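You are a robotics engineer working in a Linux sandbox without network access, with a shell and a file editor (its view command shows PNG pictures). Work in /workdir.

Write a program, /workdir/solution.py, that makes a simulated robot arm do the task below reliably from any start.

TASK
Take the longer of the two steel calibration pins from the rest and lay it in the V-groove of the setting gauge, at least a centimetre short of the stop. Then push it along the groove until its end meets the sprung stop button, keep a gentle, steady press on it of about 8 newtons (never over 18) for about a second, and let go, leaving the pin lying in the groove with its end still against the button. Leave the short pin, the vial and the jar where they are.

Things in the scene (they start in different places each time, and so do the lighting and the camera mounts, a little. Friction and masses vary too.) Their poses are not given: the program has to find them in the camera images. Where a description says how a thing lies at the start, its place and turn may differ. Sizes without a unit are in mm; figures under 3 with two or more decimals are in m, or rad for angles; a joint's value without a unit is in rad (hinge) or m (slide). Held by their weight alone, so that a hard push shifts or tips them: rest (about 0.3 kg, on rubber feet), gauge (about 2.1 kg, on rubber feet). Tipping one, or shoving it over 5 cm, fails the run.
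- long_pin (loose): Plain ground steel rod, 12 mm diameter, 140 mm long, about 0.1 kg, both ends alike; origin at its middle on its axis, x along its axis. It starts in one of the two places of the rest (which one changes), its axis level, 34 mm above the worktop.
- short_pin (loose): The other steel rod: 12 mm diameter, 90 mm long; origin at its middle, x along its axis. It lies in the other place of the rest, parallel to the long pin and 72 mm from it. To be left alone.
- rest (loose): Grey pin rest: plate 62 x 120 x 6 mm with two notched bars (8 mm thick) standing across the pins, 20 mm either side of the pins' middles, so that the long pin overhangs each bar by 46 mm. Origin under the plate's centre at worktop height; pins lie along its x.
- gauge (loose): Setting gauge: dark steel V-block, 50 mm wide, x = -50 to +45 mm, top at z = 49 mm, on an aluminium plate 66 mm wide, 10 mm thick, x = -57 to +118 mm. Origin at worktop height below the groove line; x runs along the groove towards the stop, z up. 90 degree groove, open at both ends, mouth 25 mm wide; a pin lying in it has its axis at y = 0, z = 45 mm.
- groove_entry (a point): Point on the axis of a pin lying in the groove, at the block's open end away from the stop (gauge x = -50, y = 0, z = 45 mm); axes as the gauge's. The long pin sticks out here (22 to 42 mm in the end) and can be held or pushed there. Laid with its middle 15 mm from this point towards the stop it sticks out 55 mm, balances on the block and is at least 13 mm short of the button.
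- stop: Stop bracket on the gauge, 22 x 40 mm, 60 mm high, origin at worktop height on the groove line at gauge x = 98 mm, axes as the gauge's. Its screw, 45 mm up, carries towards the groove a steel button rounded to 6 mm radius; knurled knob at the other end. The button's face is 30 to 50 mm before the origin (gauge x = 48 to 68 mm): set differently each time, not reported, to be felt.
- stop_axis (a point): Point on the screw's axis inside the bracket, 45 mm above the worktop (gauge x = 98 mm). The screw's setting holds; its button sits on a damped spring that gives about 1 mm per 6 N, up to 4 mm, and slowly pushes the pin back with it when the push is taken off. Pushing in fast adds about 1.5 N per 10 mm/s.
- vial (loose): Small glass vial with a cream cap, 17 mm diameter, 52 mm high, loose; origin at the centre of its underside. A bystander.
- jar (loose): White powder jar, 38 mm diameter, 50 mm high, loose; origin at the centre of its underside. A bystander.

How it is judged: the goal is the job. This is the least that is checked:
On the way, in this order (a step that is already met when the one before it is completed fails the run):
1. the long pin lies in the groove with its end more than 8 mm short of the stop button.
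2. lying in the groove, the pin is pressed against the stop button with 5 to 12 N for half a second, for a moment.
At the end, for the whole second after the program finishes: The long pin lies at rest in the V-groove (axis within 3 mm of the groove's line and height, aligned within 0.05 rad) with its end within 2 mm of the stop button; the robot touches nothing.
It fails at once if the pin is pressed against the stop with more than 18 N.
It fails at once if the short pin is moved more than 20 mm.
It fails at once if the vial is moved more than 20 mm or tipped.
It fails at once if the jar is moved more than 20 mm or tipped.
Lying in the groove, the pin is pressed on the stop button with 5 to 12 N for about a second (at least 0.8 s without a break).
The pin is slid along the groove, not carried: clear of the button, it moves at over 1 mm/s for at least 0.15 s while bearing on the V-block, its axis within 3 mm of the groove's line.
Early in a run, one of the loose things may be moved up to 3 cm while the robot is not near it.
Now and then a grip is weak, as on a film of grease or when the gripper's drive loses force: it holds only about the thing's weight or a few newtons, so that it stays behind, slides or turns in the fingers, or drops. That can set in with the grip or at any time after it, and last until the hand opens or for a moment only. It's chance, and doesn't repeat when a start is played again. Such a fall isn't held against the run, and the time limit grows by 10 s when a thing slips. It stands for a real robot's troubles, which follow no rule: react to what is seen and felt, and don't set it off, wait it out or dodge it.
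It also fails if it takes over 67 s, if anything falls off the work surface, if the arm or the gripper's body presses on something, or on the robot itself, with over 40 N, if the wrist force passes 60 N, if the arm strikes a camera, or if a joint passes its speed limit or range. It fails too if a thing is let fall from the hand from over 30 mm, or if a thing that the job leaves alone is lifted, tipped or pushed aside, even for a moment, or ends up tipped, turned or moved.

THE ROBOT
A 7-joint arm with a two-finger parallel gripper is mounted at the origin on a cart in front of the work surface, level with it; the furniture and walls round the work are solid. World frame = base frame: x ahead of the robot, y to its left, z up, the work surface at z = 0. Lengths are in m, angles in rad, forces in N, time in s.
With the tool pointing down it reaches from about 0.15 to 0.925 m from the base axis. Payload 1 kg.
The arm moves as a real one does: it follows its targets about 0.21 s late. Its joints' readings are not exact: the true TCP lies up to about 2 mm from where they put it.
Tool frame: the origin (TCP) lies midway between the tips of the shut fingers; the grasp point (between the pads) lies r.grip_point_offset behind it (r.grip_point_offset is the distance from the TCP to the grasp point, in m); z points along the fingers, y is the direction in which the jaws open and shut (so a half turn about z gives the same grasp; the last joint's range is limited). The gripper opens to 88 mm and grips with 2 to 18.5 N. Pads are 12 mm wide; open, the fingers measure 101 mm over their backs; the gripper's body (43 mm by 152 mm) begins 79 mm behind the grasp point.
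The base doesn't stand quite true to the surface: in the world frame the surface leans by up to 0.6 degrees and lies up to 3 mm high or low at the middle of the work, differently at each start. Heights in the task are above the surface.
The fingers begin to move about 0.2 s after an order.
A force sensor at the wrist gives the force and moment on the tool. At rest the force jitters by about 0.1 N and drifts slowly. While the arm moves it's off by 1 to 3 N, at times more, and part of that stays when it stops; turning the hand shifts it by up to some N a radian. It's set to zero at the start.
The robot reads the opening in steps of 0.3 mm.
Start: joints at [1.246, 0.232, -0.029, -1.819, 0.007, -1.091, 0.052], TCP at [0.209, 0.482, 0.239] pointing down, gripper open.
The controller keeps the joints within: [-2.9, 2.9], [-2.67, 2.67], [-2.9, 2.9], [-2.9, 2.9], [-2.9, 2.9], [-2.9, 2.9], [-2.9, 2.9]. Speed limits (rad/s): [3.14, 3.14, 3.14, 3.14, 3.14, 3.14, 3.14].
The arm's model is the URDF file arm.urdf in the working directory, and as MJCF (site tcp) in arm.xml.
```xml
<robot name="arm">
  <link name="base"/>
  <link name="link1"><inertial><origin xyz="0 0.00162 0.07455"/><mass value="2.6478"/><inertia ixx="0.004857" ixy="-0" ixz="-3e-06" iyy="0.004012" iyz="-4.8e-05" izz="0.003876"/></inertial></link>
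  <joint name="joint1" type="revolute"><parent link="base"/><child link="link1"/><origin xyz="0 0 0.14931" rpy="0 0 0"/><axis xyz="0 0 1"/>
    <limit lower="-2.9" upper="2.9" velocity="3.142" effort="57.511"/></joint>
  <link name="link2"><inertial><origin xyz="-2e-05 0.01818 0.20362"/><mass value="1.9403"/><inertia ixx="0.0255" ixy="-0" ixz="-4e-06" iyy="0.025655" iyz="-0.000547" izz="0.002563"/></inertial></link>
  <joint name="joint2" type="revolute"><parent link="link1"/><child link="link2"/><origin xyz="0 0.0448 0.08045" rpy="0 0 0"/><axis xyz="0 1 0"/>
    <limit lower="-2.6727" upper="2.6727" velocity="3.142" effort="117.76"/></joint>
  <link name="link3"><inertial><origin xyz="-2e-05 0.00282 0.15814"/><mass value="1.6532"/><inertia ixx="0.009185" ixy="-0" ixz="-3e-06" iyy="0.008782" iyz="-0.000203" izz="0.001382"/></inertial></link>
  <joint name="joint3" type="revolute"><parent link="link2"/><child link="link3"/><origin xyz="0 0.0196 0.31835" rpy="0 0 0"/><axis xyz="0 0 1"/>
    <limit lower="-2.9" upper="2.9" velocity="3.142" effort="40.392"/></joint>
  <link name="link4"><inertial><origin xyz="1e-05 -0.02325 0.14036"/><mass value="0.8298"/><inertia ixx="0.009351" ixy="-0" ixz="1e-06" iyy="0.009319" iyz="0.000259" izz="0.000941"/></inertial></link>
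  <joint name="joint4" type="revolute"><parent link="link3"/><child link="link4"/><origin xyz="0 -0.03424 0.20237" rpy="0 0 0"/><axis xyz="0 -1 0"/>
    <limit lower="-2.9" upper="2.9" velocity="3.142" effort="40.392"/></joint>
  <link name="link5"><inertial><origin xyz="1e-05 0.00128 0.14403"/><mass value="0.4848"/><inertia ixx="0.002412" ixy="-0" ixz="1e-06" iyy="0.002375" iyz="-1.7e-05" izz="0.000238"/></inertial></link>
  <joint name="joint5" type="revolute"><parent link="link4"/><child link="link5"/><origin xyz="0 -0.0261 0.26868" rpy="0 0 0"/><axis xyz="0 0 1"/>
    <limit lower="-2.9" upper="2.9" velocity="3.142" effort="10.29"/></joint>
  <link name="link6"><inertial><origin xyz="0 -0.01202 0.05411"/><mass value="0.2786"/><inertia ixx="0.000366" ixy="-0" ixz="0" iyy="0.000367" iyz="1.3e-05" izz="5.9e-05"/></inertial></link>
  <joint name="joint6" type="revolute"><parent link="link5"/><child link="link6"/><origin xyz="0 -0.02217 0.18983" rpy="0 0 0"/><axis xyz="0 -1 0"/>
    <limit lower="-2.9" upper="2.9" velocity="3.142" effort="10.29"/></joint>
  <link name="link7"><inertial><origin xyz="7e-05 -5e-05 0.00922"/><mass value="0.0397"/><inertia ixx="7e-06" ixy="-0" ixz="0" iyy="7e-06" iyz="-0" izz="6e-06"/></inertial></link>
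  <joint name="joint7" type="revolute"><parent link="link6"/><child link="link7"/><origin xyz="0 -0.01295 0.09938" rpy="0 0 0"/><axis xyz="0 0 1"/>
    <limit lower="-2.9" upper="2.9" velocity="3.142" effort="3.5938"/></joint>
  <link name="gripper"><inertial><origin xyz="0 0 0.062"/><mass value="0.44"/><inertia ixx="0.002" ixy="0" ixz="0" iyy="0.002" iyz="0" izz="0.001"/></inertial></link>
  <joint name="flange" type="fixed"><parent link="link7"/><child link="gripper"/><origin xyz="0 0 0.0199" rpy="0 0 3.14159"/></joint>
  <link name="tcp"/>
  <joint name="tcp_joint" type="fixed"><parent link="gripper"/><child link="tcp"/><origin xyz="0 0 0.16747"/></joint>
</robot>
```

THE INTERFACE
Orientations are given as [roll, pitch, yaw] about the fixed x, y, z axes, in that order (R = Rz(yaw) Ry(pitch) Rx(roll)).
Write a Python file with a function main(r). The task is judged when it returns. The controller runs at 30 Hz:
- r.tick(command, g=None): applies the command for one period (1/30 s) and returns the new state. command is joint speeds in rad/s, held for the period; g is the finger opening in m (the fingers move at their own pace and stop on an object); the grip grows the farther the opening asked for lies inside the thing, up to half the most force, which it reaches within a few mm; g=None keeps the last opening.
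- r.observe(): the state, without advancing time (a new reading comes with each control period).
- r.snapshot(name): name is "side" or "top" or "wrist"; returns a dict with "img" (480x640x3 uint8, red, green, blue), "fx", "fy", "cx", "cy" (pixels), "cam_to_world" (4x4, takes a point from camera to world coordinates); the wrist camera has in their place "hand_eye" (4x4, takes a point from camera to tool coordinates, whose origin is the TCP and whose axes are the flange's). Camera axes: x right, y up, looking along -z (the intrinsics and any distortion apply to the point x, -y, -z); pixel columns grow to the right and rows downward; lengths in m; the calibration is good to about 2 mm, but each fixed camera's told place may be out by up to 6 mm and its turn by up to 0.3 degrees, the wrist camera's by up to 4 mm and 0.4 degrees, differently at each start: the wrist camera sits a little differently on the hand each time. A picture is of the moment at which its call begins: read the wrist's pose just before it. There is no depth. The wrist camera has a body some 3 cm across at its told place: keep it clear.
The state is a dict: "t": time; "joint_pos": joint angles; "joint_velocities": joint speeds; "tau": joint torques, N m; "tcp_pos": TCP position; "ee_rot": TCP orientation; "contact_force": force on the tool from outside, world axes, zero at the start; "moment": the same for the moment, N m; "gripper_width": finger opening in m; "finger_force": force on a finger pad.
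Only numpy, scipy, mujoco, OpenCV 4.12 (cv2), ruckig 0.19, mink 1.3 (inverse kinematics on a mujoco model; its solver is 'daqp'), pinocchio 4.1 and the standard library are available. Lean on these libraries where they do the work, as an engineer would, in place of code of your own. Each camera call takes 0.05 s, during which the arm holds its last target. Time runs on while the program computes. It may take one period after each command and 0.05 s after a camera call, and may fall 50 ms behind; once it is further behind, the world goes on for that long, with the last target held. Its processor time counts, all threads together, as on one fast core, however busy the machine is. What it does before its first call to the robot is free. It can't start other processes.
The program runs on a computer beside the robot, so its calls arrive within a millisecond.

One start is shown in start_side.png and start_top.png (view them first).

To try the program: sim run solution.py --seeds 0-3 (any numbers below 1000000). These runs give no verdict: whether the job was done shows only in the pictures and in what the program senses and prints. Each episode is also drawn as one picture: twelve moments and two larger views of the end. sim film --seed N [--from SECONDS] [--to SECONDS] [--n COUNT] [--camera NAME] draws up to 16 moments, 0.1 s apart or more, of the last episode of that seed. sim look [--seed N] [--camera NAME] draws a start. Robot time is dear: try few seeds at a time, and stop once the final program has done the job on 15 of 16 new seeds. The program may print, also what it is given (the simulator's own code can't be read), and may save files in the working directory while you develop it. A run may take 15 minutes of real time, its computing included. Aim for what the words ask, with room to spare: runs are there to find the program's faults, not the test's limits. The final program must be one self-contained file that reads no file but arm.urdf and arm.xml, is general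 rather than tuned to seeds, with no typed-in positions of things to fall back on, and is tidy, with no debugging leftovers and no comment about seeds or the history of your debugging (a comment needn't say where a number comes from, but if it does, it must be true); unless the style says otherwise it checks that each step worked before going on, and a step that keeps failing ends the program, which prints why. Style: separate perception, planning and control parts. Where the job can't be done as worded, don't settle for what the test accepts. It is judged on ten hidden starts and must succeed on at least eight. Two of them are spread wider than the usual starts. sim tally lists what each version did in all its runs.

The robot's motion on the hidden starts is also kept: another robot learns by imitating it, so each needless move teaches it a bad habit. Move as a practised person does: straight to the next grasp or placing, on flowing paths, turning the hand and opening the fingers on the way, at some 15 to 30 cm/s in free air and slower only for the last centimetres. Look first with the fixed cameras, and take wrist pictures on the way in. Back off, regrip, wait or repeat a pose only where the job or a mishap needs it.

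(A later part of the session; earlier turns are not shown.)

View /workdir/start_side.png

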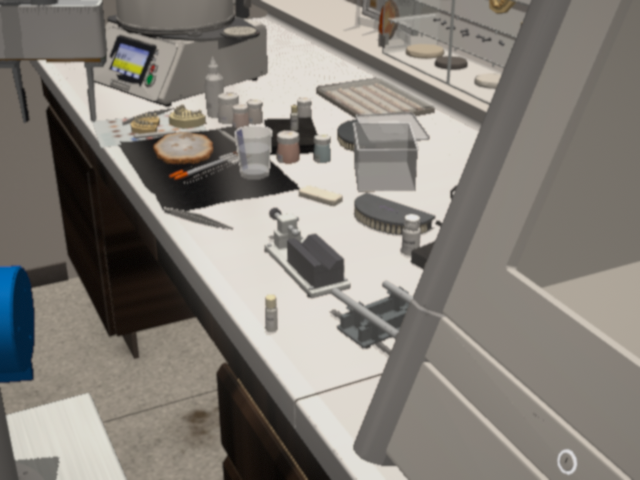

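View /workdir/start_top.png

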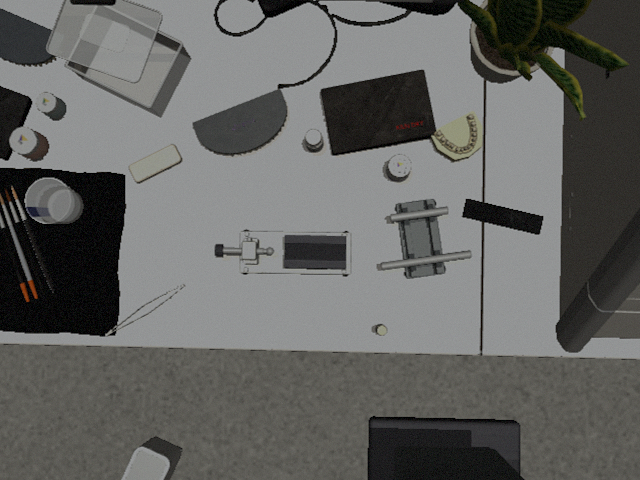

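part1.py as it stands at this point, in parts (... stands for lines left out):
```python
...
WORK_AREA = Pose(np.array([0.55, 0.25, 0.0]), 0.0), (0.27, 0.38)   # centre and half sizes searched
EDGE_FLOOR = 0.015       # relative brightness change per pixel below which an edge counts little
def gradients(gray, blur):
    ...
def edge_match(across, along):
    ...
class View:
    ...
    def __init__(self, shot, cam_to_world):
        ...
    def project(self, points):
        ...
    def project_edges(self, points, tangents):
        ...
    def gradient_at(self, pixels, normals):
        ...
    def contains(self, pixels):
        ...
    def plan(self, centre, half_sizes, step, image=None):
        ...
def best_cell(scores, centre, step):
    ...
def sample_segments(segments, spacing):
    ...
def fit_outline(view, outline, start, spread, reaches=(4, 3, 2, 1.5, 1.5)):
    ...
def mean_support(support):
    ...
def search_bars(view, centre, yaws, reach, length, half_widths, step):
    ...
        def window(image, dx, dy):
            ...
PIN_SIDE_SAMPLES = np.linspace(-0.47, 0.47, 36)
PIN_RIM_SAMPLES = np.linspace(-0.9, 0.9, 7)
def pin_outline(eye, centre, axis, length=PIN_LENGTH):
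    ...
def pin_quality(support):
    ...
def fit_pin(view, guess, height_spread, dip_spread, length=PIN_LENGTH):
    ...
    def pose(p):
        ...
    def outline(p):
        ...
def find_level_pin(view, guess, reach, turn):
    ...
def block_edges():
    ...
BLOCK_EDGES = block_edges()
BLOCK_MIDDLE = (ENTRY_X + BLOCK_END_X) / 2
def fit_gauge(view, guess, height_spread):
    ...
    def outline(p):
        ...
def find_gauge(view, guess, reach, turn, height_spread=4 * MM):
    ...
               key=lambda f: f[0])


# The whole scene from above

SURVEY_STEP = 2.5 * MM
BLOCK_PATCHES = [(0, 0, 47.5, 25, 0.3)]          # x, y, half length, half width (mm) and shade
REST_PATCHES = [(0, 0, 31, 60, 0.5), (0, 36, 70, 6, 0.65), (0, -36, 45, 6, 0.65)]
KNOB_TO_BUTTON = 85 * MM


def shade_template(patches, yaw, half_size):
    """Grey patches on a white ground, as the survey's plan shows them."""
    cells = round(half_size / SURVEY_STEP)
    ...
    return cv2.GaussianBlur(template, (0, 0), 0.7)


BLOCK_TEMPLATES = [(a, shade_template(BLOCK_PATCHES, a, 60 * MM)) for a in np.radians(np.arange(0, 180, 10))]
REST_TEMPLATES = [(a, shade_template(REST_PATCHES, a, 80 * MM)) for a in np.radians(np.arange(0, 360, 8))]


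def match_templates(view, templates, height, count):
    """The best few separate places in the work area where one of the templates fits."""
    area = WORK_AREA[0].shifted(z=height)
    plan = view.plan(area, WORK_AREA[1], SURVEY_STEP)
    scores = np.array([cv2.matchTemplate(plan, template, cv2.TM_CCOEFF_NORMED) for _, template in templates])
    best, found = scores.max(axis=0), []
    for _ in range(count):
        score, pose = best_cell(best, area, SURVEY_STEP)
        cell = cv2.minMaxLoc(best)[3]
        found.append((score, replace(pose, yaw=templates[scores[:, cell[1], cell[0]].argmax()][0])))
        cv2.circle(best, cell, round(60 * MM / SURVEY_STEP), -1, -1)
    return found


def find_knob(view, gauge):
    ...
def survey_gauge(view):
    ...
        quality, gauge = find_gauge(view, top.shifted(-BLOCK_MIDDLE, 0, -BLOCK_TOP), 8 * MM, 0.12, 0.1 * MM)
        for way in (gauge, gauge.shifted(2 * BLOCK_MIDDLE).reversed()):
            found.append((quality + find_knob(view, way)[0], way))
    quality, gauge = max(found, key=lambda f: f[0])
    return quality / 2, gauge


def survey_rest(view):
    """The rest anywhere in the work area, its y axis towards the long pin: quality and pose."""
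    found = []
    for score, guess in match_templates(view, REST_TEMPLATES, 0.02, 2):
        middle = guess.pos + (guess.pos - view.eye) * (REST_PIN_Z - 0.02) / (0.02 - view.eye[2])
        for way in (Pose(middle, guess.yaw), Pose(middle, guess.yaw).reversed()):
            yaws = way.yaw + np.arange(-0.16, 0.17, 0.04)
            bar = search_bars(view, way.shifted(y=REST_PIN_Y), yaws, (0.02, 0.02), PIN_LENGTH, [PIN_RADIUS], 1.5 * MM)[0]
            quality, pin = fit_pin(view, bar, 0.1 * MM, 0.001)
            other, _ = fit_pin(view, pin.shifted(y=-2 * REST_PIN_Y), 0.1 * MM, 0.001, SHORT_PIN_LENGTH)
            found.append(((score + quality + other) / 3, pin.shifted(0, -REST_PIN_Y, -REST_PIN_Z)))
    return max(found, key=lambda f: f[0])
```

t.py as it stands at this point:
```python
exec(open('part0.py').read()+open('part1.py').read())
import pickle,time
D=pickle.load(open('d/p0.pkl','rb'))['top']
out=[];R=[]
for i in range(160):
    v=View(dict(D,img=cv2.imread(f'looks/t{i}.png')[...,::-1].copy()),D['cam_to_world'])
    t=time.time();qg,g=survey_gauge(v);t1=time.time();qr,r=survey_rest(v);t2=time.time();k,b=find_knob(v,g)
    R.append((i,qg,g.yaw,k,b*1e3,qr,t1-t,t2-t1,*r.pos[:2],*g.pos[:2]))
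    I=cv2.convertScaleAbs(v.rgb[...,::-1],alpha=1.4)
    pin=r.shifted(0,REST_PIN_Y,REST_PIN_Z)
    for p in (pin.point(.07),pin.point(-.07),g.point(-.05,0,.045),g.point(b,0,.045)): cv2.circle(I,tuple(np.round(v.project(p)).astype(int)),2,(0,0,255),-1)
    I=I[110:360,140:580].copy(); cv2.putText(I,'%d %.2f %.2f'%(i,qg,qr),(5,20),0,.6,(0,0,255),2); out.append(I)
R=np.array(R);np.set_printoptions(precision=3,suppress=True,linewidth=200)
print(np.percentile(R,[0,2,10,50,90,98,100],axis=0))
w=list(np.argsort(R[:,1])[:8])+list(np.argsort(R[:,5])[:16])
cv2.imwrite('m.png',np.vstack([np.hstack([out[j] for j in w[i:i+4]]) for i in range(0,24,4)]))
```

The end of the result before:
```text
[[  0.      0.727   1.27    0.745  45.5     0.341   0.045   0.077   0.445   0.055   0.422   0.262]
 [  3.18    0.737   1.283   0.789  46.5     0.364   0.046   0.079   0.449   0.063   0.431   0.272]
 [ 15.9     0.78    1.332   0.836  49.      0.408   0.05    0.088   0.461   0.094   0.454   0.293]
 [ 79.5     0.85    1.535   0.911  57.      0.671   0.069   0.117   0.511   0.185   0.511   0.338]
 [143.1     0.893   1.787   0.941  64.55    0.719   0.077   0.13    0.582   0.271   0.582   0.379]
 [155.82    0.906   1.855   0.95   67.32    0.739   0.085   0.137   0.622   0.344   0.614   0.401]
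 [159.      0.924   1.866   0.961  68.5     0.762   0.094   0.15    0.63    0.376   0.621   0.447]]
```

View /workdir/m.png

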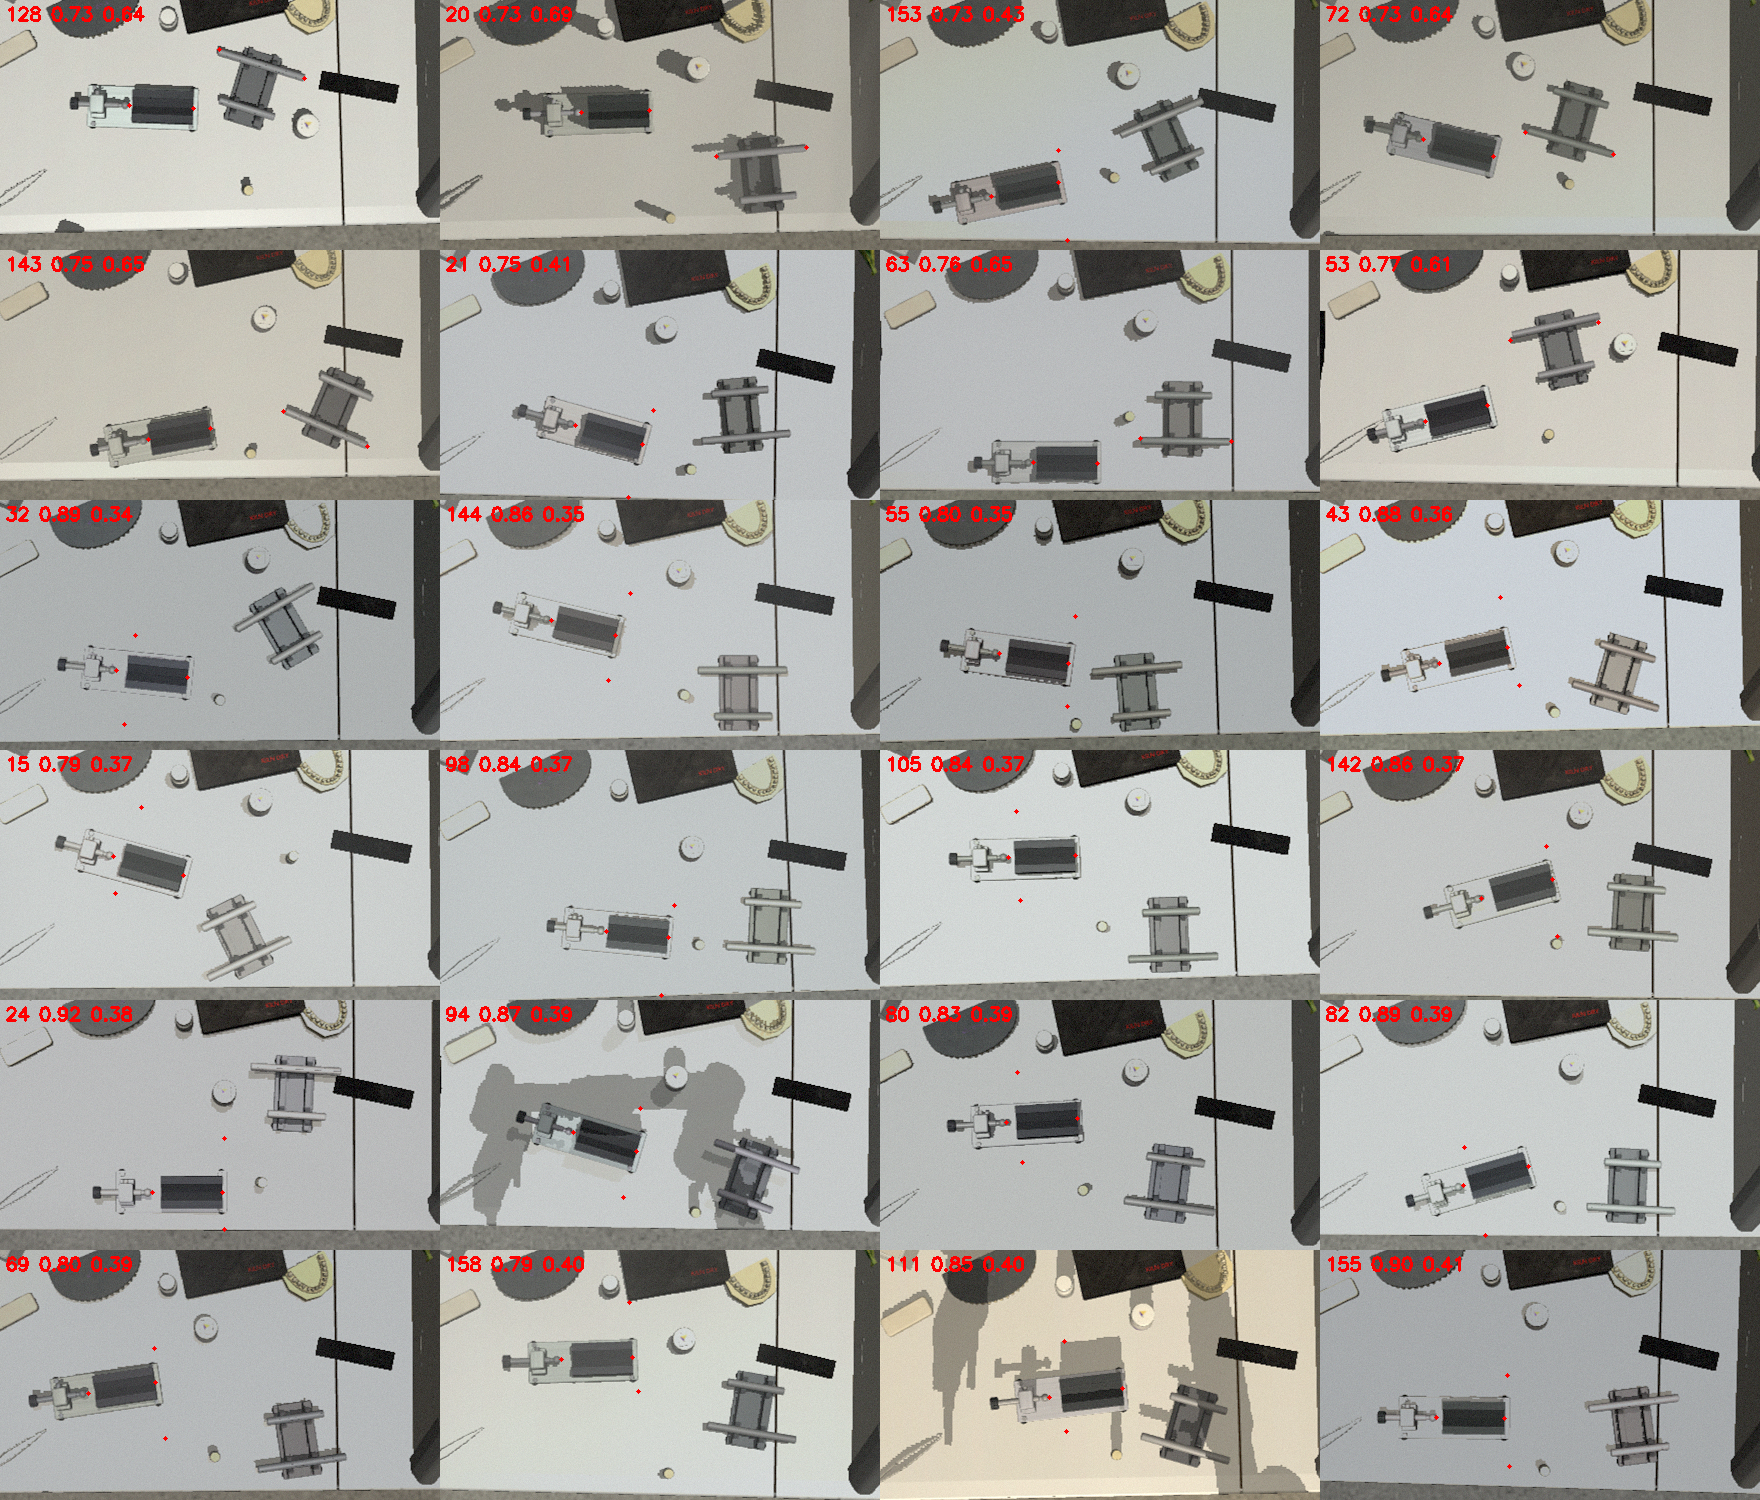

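```bash
cd /workdir; python3 - <<'E'
s=open('part1.py').read()
s=s.replace('''def match_templates(view, templates, height, count):
    """The best few separate places in the work area where one of the templates fits."""''','''def match_templates(view, templates, height, count, taken=()):
    """The best few separate places in the work area where one of the templates fits."""''')
s=s.replace('''    for _ in range(count):
        score, pose''','''    for point in taken:
        cell = np.round(area.local(point)[:2] / SURVEY_STEP).astype(int) + np.array(best.shape[::-1]) // 2
        cv2.circle(best, tuple(cell.tolist()), round(75 * MM / SURVEY_STEP), -1, -1)
    for _ in range(count):
        score, pose''')
s=s.replace("def survey_rest(view):","def survey_rest(view, gauge):").replace("REST_TEMPLATES, 0.02, 2)","REST_TEMPLATES, 0.02, 4, [gauge.pos])")
s=s.replace("[(0, 0, 31, 60, 0.5), (0, 36, 70, 6, 0.65), (0, -36, 45, 6, 0.65)]","[(0, 0, 31, 60, 0.5), (0, 36, 70, 6, 0.8), (0, -36, 45, 6, 0.8)]")
s+='''def ring_scores(gray, radius):
    """How well a circular edge of this radius, in cells, surrounds each cell."""
    gx, gy = gradients(gray, 0.8)
    norm = gx ** 2 + gy ** 2 + 2 * EDGE_FLOOR ** 2
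    x, y = np.meshgrid(*[np.arange(-int(radius) - 3, int(radius) + 4)] * 2)
    ring = np.exp(-0.5 * (np.hypot(x, y) - radius) ** 2)
    turn = 2 * np.arctan2(y, x)
    return (cv2.filter2D((gx ** 2 - gy ** 2) / norm, -1, ring * np.cos(turn))
            + cv2.filter2D(2 * gx * gy / norm, -1, ring * np.sin(turn))) / float(ring.sum())


def find_bystanders(view, centre, half_sizes):
    """The vial (a small cream disc) and the jar (a larger white one): each a score and its top."""
    step = 1.25 * MM
    area = Pose(np.array([*centre[:2], VIAL_HEIGHT]), 0.0)
    colour = view.plan(area, half_sizes, step, view.rgb).astype(np.float32)
    colour /= np.median(colour[::8, ::8], axis=(0, 1)).astype(np.float32)
    gray = 150 * cv2.cvtColor(colour, cv2.COLOR_RGB2GRAY)
    cream = cv2.blur(colour[..., 0] - colour[..., 2], (7, 7))
    spot = cream - cv2.morphologyEx(cream, cv2.MORPH_OPEN, np.ones((15, 15), np.uint8))
    vial = ring_scores(gray, (VIAL_RADIUS - 0.5 * MM) / step) + np.clip(4 * spot, 0, 0.4)
    jar = ring_scores(gray, (JAR_RADIUS - 0.5 * MM) / step)
    return [(score, pose.pos) for score, pose in (best_cell(m, area, step) for m in (vial, jar))]


'''
open('part1.py','w').write(s)
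E
cat > t.py <<'E'
exec(open('part0.py').read()+open('part1.py').read())
import pickle,time
D=pickle.load(open('d/p0.pkl','rb'))['top']
out=[];R=[];A=[]
for i in range(160):
    v=View(dict(D,img=cv2.imread(f'looks/t{i}.png')[...,::-1].copy()),D['cam_to_world'])
    t=time.time();qg,g=survey_gauge(v);qr,r=survey_rest(v,g);t1=time.time();k,b=find_knob(v,g)
    (qv,vi),(qj,ja)=find_bystanders(v,(g.point(-.05)+r.pos)/2,(.22,.2));t2=time.time()
    R.append((i,qg,qr,qv,qj,t1-t,t2-t1,*r.pos[:2],*vi[:2],*ja[:2]));A.append((g,r,vi,ja,b))
    I=cv2.convertScaleAbs(v.rgb[...,::-1],alpha=1.4)
    pin=r.shifted(0,REST_PIN_Y,REST_PIN_Z)
    for p in (pin.point(.07),pin.point(-.07),g.point(-.05,0,.045),g.point(b,0,.045),vi,ja): cv2.circle(I,tuple(np.round(v.project(p)).astype(int)),2,(0,0,255),-1)
    I=I[110:360,140:580].copy(); cv2.putText(I,'%d %.2f %.2f %.2f'%(i,qr,qv,qj),(5,20),0,.6,(0,0,255),2); out.append(I)
R=np.array(R);np.set_printoptions(precision=3,suppress=True,linewidth=200)
print(np.percentile(R,[0,2,10,50,90,98,100],axis=0))
w=list(np.argsort(R[:,2])[:8])+list(np.argsort(R[:,3])[:8])+list(np.argsort(R[:,4])[:8])
cv2.imwrite('m.png',np.vstack([np.hstack([out[j] for j in w[i:i+4]]) for i in range(0,24,4)]))
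for i,(g,r,vi,ja,b) in enumerate(A):
    for n,p,rad in(('vial',vi,.0085),('jar',ja,.019)):
        l=g.local(p)
        if abs(l[1])<rad+.012 and -.13-rad<l[0]<0: print(i,n,(l[:2]*1e3).round(),'room',round((-.05-l[0]-rad)*1e3),'need',round(100-b*1e3))
    for n,y,L in (('short',-.036,.045),):
        l=g.local(np.array([r.point(x,y) for x in np.linspace(-L,L,30)]));l=l[abs(l[:,1])<.014]
        if len(l) and l[:,0].max()>-.125: print(i,n,round((-.05-l[:,0].max())*1e3),'need',round(100-b*1e3))
    pin=r.shifted(0,REST_PIN_Y); pin=pin if np.cos(pin.yaw-g.yaw)>0 else pin.reversed()
    for n,p,rad in(('vial',vi,.0085),('jar',ja,.019)):
        l=pin.local(p)
        if abs(l[1])<rad+.03 and -.07-rad<l[0]<-.02+rad: print('   grasp',i,n,(l[:2]*1e3).round())
E
python3 t.py
```

View /workdir/m.png

```text
[[  0.      0.727   0.572   0.533   0.488   0.152   0.024   0.445   0.055   0.38    0.065   0.485   0.086]
 [  3.18    0.737   0.601   0.645   0.497   0.155   0.025   0.451   0.064   0.397   0.09    0.549   0.131]
 [ 15.9     0.78    0.617   0.759   0.522   0.162   0.025   0.461   0.09    0.407   0.182   0.596   0.16 ]
 [ 79.5     0.85    0.667   0.944   0.567   0.19    0.029   0.506   0.171   0.433   0.232   0.643   0.22 ]
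 [143.1     0.893   0.713   1.088   0.65    0.288   0.039   0.579   0.213   0.535   0.274   0.699   0.325]
 [155.82    0.906   0.734   1.113   0.693   0.302   0.041   0.618   0.231   0.704   0.346   0.721   0.341]
 [159.      0.924   0.755   1.133   0.715   0.305   0.041   0.624   0.251   0.73    0.375   0.728   0.358]]
8 vial [-117.   10.] room 59 need 34
11 vial [-104.  -14.] room 46 need 50
12 vial [-105.  -19.] room 47 need 49
16 jar [-118.    2.] room 49 need 43
17 short 48 need 47
21 vial [-134.   17.] room 75 need 43
22 short 71 need 46
23 vial [-95.  14.] room 36 need 41
35 vial [-131.  -14.] room 73 need 51
37 jar [-102.  -22.] room 33 need 48
38 vial [-114.   16.] room 56 need 34
41 short 39 need 36
48 jar [-136.  -15.] room 67 need 43
50 jar [-126.   -4.] room 57 need 50
61 short 67 need 43
67 vial [-134.   19.] room 76 need 45
87 vial [-99.  -3.] room 41 need 46
98 vial [-96.   4.] room 37 need 54
100 vial [-97.  10.] room 38 need 34
112 vial [-124.   -8.] room 65 need 52
118 vial [-119.   12.] room 60 need 44
121 short 39 need 42
128 short 57 need 51
   grasp 132 vial [-49. -18.]
139 vial [-122.   19.] room 63 need 35
145 vial [-116.  -17.] room 57 need 37
146 short 55 need 38
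148 jar [-107.   -6.] room 38 need 48
152 jar [-111.  -29.] room 42 need 41
153 vial [-137.   12.] room 78 need 45
156 vial [-124.   13.] room 65 need 50
157 vial [-135.   -5.] room 76 need 46
```

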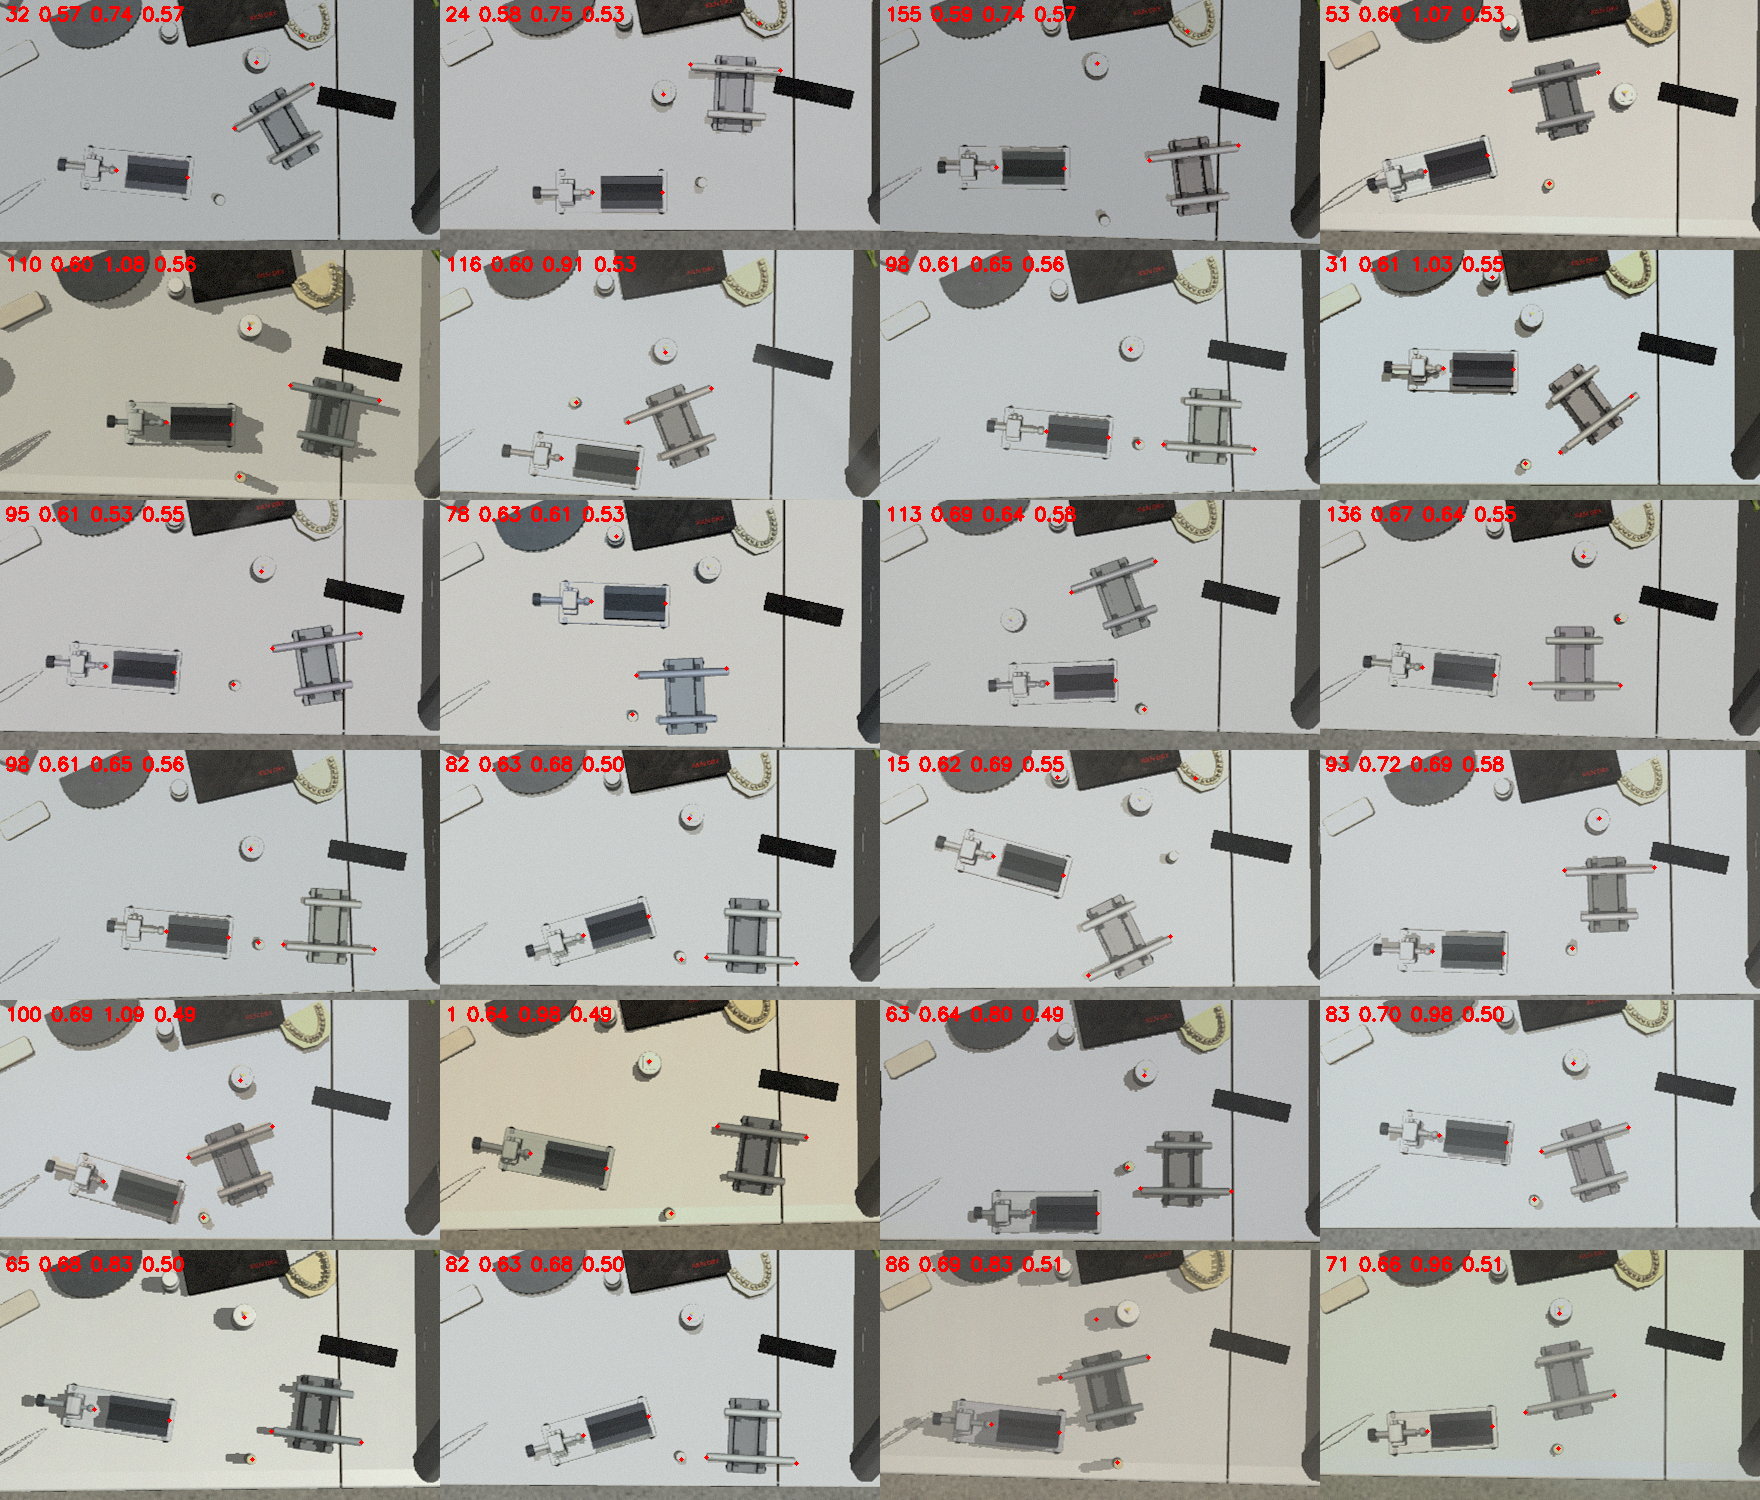

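```bash
cd /workdir; cat >> part1.py <<'E'
# The hand

FINGER_EDGES = np.array([      # tool frame in mm, y counted outwards from the pad's face
    [(6, 5.6, -1.5), (6, 7.6, -44.5)],        # back of the finger
    [(6, 2.8, -0.7), (6, 5.2, -0.7)],         # tip of the finger
    [(6, 0.0, -3.2), (6, 1.8, -3.2)],         # tip of the pad
    [(6, 2.2, -4.0), (6, 2.2, -48.0)],        # seam between pad and finger
    [(-6, 0.0, -4.0), (-6, 0.0, -49.0)],      # far edge of the pad
    [(-6, 0.2, -49.9), (-6, 2.2, -49.9)],     # heel of the pad
]) * MM


def find_camera_offset(shot, opening):
    """How far the wrist camera sits from its told place, from the fingers in its picture."""
    view = View(shot, shot["hand_eye"])
    short = np.linalg.norm(FINGER_EDGES[:, 1] - FINGER_EDGES[:, 0], axis=1) < 5 * MM
    parts = [sample_segments((FINGER_EDGES[group] + [0, opening / 2, 0]) * [1, side, 1], spacing)
             for side in (-1, 1) for group, spacing in ((short, 0.4 * MM), (~short, 3 * MM))]
    points, tangents = (np.vstack(part) for part in zip(*parts))
    across = np.arange(-6, 6.1, 0.75) * MM
    grid = np.stack(np.meshgrid(across, across, np.arange(-4, 5, 2) * MM), axis=-1).reshape(-1, 1, 3)
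    normals = view.project_edges(points, tangents)[1]
    start = grid[edge_match(*view.gradient_at(view.project(points - grid), normals)).mean(axis=1).argmax(), 0]
    offset, support = fit_outline(view, lambda p: (points - p, tangents), start, [3 * MM] * 3, (2, 1.5, 1.5, 1.5))
    return mean_support(support), offset


E
cat > dev.py <<'E'
exec(open('part0.py').read()+open('part1.py').read())
import pickle,time,glob
np.set_printoptions(precision=2,suppress=True,linewidth=200)
def draw(I,v,pts,c=(0,0,255)):
    for p in v.project(pts): cv2.circle(I,tuple(np.round(p*8).astype(int)),6,c,-1,cv2.LINE_AA,3)
E
cat > t.py <<'E'
from dev import *
D=pickle.load(open('d/p0.pkl','rb'))['wrist'];O=[]
for i in range(30):
    t=time.time();q,o=find_camera_offset(dict(D,img=cv2.imread(f'looks/w{i}.png')[...,::-1].copy()),.0882);O.append(o*1e3);print(i,round(q,2),o*1e3,round(time.time()-t,3))
print(np.mean(O,0),np.std(O,0))
for f in ['5006','4710']:
  S,L=pickle.load(open(f'd/p_{f}.pkl','rb'))
  top=View(S[1],S[1]['cam_to_world']);_,g=survey_gauge(top);_,r=survey_rest(top,g);pin=r.shifted(0,REST_PIN_Y,REST_PIN_Z)
  o0=find_camera_offset(S[0],S[0]['w'])[1]
  for s in S:
    if 'hand_eye' not in s: continue
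    q,o=find_camera_offset(s,s['w']);H=s['hand_eye'].copy();H[:3,3]+=o0;v=View(s,s['tool']@H);t=time.time()
    q2,p=find_gauge(v,g,.035,.15) if s['tag'][0]=='g' else find_level_pin(v,pin,(.035,.035),.15)
    print(s['tag'],round(q,2),o*1e3,round(q2,2),p.pos*1e3,round(p.yaw,4),round(time.time()-t,3))
E
python3 t.py
```

```text
0 0.57 [ 1.35 -1.52  1.06] 0.047
1 0.58 [ 0.89  2.47 -1.91] 0.039
2 0.62 [ 2.08 -0.66  0.06] 0.036
3 0.6 [-1.05 -0.38  1.64] 0.039
4 0.64 [-1.5  -0.35 -2.94] 0.034
5 0.64 [-3.44 -1.09 -1.71] 0.034
6 0.61 [-0.87 -1.5   3.4 ] 0.041
7 0.61 [-0.86  0.72  1.91] 0.034
8 0.6 [0.22 1.31 0.57] 0.035
9 0.63 [-0.82 -1.75  1.01] 0.036
10 0.62 [ 1.54  2.19 -1.86] 0.036
11 0.56 [ 2.36 -1.3  -1.19] 0.035
12 0.58 [-2.09  0.1   2.45] 0.036
13 0.61 [-0.69 -2.11  1.58] 0.035
14 0.56 [ 1.1  -1.01 -1.89] 0.036
15 0.62 [-1.42  3.4   2.39] 0.034
16 0.64 [1.24 0.58 2.09] 0.037
17 0.58 [-3.07  0.63  1.66] 0.037
18 0.6 [ 1.46 -0.71  2.54] 0.036
19 0.61 [ 0.3   2.02 -0.52] 0.035
20 0.6 [-1.03 -0.44  1.68] 0.039
21 0.61 [-2.1  -0.31  1.34] 0.041
22 0.62 [ 0.61 -0.81 -1.25] 0.039
23 0.59 [-0.01 -0.51  3.6 ] 0.038
24 0.63 [-3.59  2.84 -2.  ] 0.037
25 0.59 [0.89 2.12 0.18] 0.039
26 0.61 [2.33 0.69 0.93] 0.036
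27 0.6 [-1.   -2.59 -0.98] 0.037
28 0.62 [-2.44  1.53 -2.03] 0.037
29 0.56 [ 1.1  -0.78  3.08] 0.034
[-0.28  0.09  0.5 ] [1.68 1.53 1.86]
start 0.57 [ 1.28 -1.57  1.3 ] 0.0 [456.93 188.6   33.91] 2.2781 0.029
g160 0.6 [ 1.53 -1.46  0.69] 0.82 [494.46 366.     1.81] 1.276 0.013
g90 0.62 [ 1.38 -1.51  0.96] 0.74 [494.9  365.9    1.86] 1.2753 0.014
p90 0.65 [ 0.29 -1.26  3.12] 0.76 [469.51 158.66  34.73] 2.1045 0.028
p30 0.69 [ 0.28 -1.29  3.03] 0.79 [469.83 158.61  34.71] 2.1058 0.03
shut 0.33 [ 4.49  0.25 -4.7 ] 0.64 [469.72 159.33  29.07] 2.0996 0.03
start 0.58 [ 0.92  2.47 -1.94] 0.0 [470.35  45.42  34.  ] 4.4884 0.028
g160 0.65 [0.85 2.41 0.56] 0.67 [473.49 355.55   1.85] 1.3577 0.013
g90 0.57 [ 0.95  2.47 -1.88] 0.59 [497.05 345.18   1.2 ] 1.3519 0.015
p90 0.74 [-0.2   2.61  2.61] 0.73 [514.78  64.57  35.89] 4.5576 0.022
p30 0.68 [-0.06  2.62 -0.75] 0.76 [515.    64.42  35.88] 4.558 0.023
shut 0.41 [-2.15  3.17  6.12] 0.6 [515.32  64.73  32.37] 4.5578 0.022
```

```bash
cd /workdir; cat > t.py <<'E'
from dev import *
rows=[]
for f,tag in [('5006','start'),('4710','g160'),('4710','p90')]:
  S,L=pickle.load(open(f'd/p_{f}.pkl','rb'))
  for s in S:
    if s['tag']==tag:
      q,o=find_camera_offset(s,s['w']);H=s['hand_eye'].copy();H[:3,3]+=o
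      v=View(s,H); k=5;x0,y0=140,310
      I=cv2.resize(cv2.convertScaleAbs(s['img'][y0:y0+135,x0:x0+390,::-1],alpha=1.8),None,fx=k,fy=k,interpolation=cv2.INTER_CUBIC)
      for sg in(-1,1):
        for p in v.project(sample_segments((FINGER_EDGES+[0,s['w']/2,0])*[1,sg,1],.002)[0]):
            p=(p-[x0,y0]+.5)*k
            cv2.circle(I,tuple(p.astype(int)),2,(0,0,255),-1)
      rows.append(I)
cv2.imwrite('m.png',np.vstack(rows))
E
python3 t.py
```

View /workdir/m.png

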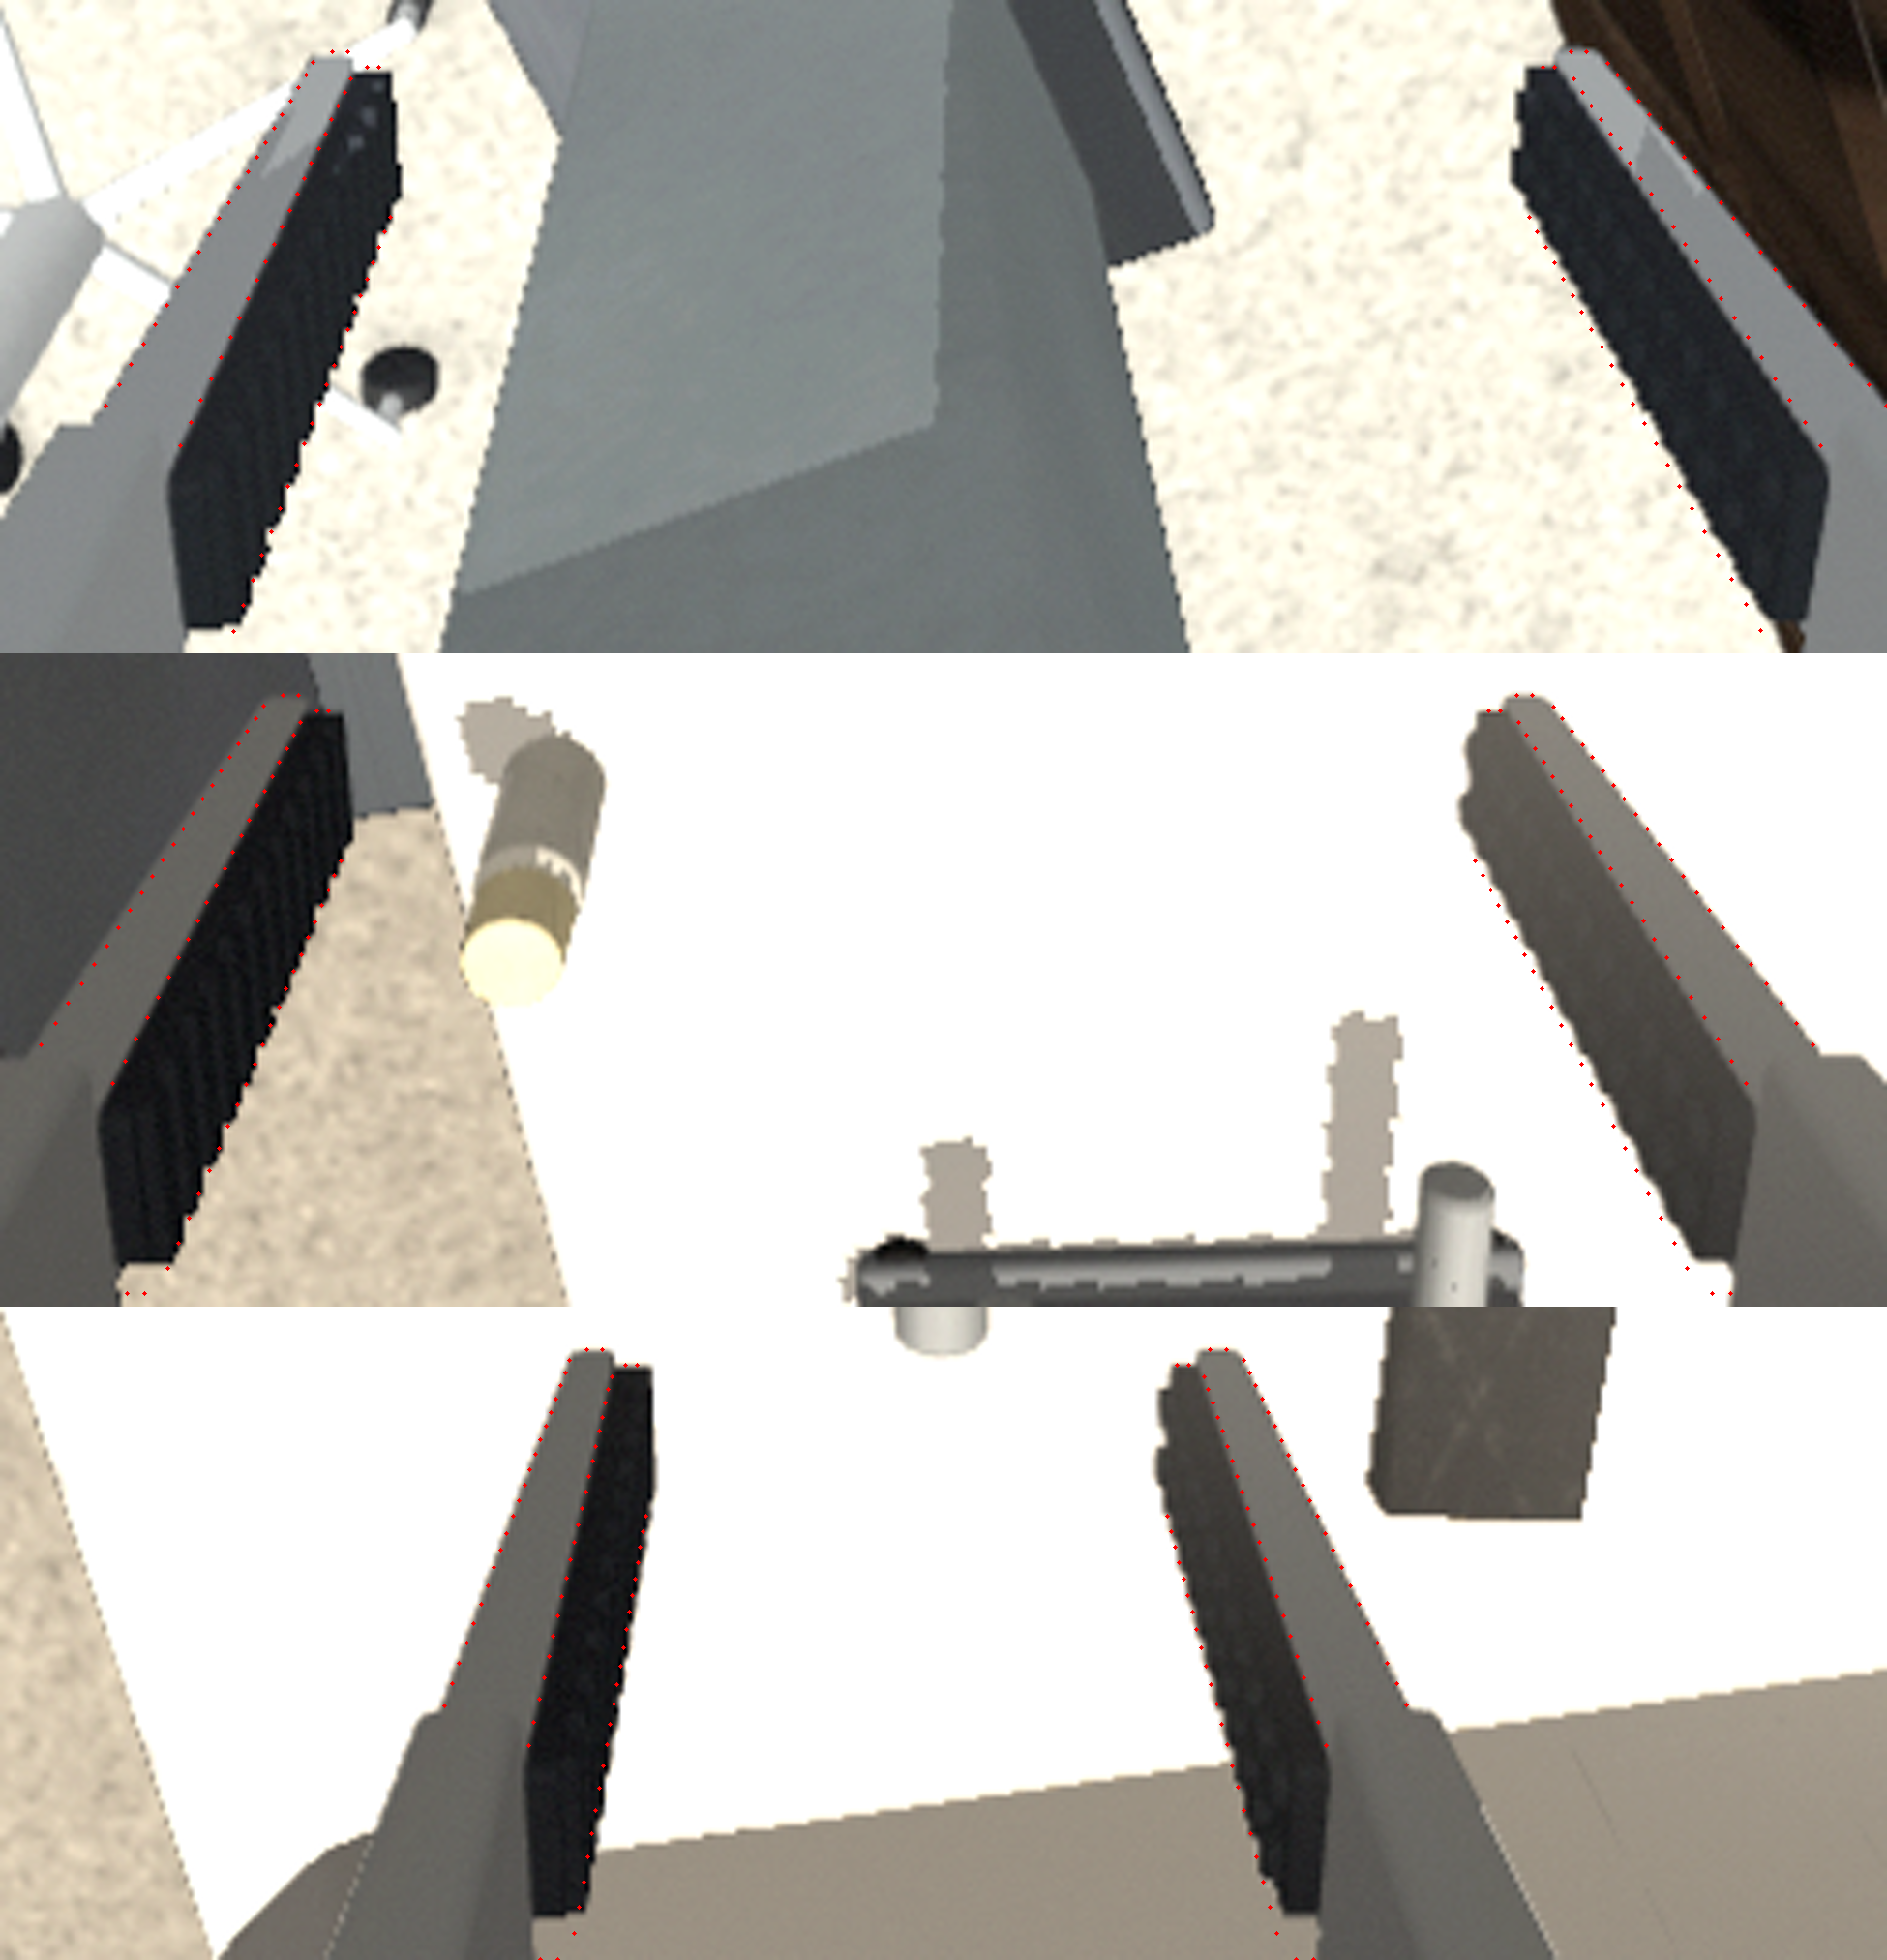

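```bash
cd /workdir; cat > t.py <<'E'
from dev import *
from scipy.optimize import least_squares
D=pickle.load(open('d/p0.pkl','rb'))['wrist'];obs=[]
for i in range(30): obs.append((i,dict(D,img=cv2.imread(f'looks/w{i}.png')[...,::-1].copy()),.0882))
for k,f in enumerate(['5006','4710']):
  for s in pickle.load(open(f'd/p_{f}.pkl','rb'))[0]:
    if s['tag'] in('g160','g90','p90','p30'): obs.append((k,s,s['w']))
V=[View(s,s['hand_eye']) for _,s,_ in obs]; eye=V[0].eye
# start from hand-picked corners of one picture
v=V[32]
pairs=[((402,108),(275,535)),((415,95),(452,95)),((470,115),(503,115)),((459,135),(385,580)),((511,245),(457,780)),((394,803),(448,801))]
E0=[]
for pr,x in zip(pairs,(6,6,6,6,-6,-6)):
  seg=[]
  for p in pr:
    d=np.linalg.solve(v.rays,[p[0]/6-.5+200,p[1]/6-.5+305,1]);c=eye+[0,-.0013,0];A=c+d*(x*1e-3-c[0])/d[0];seg.append([x,-A[1]*1e3-20,A[2]*1e3])
  E0.append(seg)
E0=np.array(E0);print(E0);N=[14,6,6,14,14,6]
def pts(E,w,c):
    P=[];T=[]
    for sg in(-1,1):
      for (a,b),n in zip((E*1e-3+[0,w/2,0])*[1,sg,1],N): P.append(a+np.outer((np.arange(n)+.5)/n,b-a));T.append(np.tile((b-a)/np.linalg.norm(b-a),(n,1)))
    R=Rotation.from_rotvec(c[3:]*1e-3).as_matrix()
    return (np.vstack(P)-eye-c[:3]*1e-3)@R+eye,np.vstack(T)@R
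C=np.zeros((30,6));E=E0.copy()
for i in range(30): C[i,:3]=find_camera_offset(obs[i][1],.0882)[1]*1e3
for reach in (4,3,2,1.5):
    M=[]
    for (k,s,w),v in zip(obs,V):
        px,n=v.project_edges(*pts(E,w,C[k]));off=np.arange(-reach,reach+.01,.1)
        a,b=v.gradient_at(px[:,None]+off[:,None]*n[:,None],n[:,None]);j=np.abs(a).argmax(1);r=np.arange(len(j))
        M.append((px+off[j][:,None]*n,n,edge_match(a,b)[r,j]*(j>0)*(j<len(off)-1)*(3 if s is not None and 'tag' in s else 1)))
    def res(z):
        E=z[:36].reshape(6,2,3);C=z[36:].reshape(30,6)
        o=[((v.project(pts(E,w,C[k])[0])-m)*n).sum(1)*wt for (k,s,w),v,(m,n,wt) in zip(obs,V,M)]
        return np.concatenate(o+[((E-E0)/[1,3,3]).ravel()*.5,(C/[2,2,2,4,4,4]).ravel()*.3,C.mean(0)*10])
    z=np.r_[E.ravel(),C.ravel()]
    for it in range(2):
        r0=res(z);J=np.array([(res(z+1e-3*e)-r0)/1e-3 for e in np.eye(len(z))]).T;W=1/(1+(r0/.7)**2);W[-222:]=1
        z=z-np.linalg.solve(J.T*W@J,J.T*W@r0)
    E=z[:36].reshape(6,2,3);C=z[36:].reshape(30,6);print(np.median(np.abs(r0)))
print(E.round(1).tolist());print(C[:6],C.std(0),np.linalg.norm(C[:,:3],axis=1).max())
E
OMP_NUM_THREADS=1 python3 t.py
```

```text
[[[  6.     6.05  -6.15]
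  [  6.     7.51 -46.62]]

 [[  6.     5.43  -4.5 ]
  [  6.     3.15  -4.5 ]]

 [[  6.     1.83  -7.03]
  [  6.    -0.17  -7.03]]

 [[  6.     2.29  -9.48]
  [  6.     2.09 -49.76]]

 [[ -6.    -0.06  -2.07]
  [ -6.    -0.71 -48.65]]

 [[ -6.     2.07 -50.09]
  [ -6.    -0.41 -49.97]]]
0.1861856614022676
0.20351356430245252
0.20266502988563073
0.12843039523260052
[[[5.2, 6.6, -4.4], [5.3, 8.5, -44.8]], [[6.7, 5.5, -2.0], [6.6, 3.2, -2.0]], [[6.6, 2.3, -4.2], [6.6, 0.0, -4.4]], [[4.7, 2.9, -9.3], [4.8, 2.8, -50.5]], [[-4.2, -0.4, -3.6], [-3.9, -0.5, -50.3]], [[-6.0, 2.1, -49.6], [-5.9, -0.5, -49.4]]]
[[ 1.65 -1.74  0.67 -4.3   0.25  2.69]
 [ 0.85  2.56 -0.06 -0.95  1.63  1.72]
 [ 2.58 -0.5  -0.56  2.86 -1.33 -2.06]
 [-0.94 -0.63  0.88 -1.76  1.28 -0.61]
 [-1.11 -0.54 -2.89 -1.47 -0.86 -0.05]
 [-2.91 -0.94 -2.16  0.83 -2.24  0.27]] [1.66 1.49 1.65 2.43 2.14 2.84] 4.818323457300855
```

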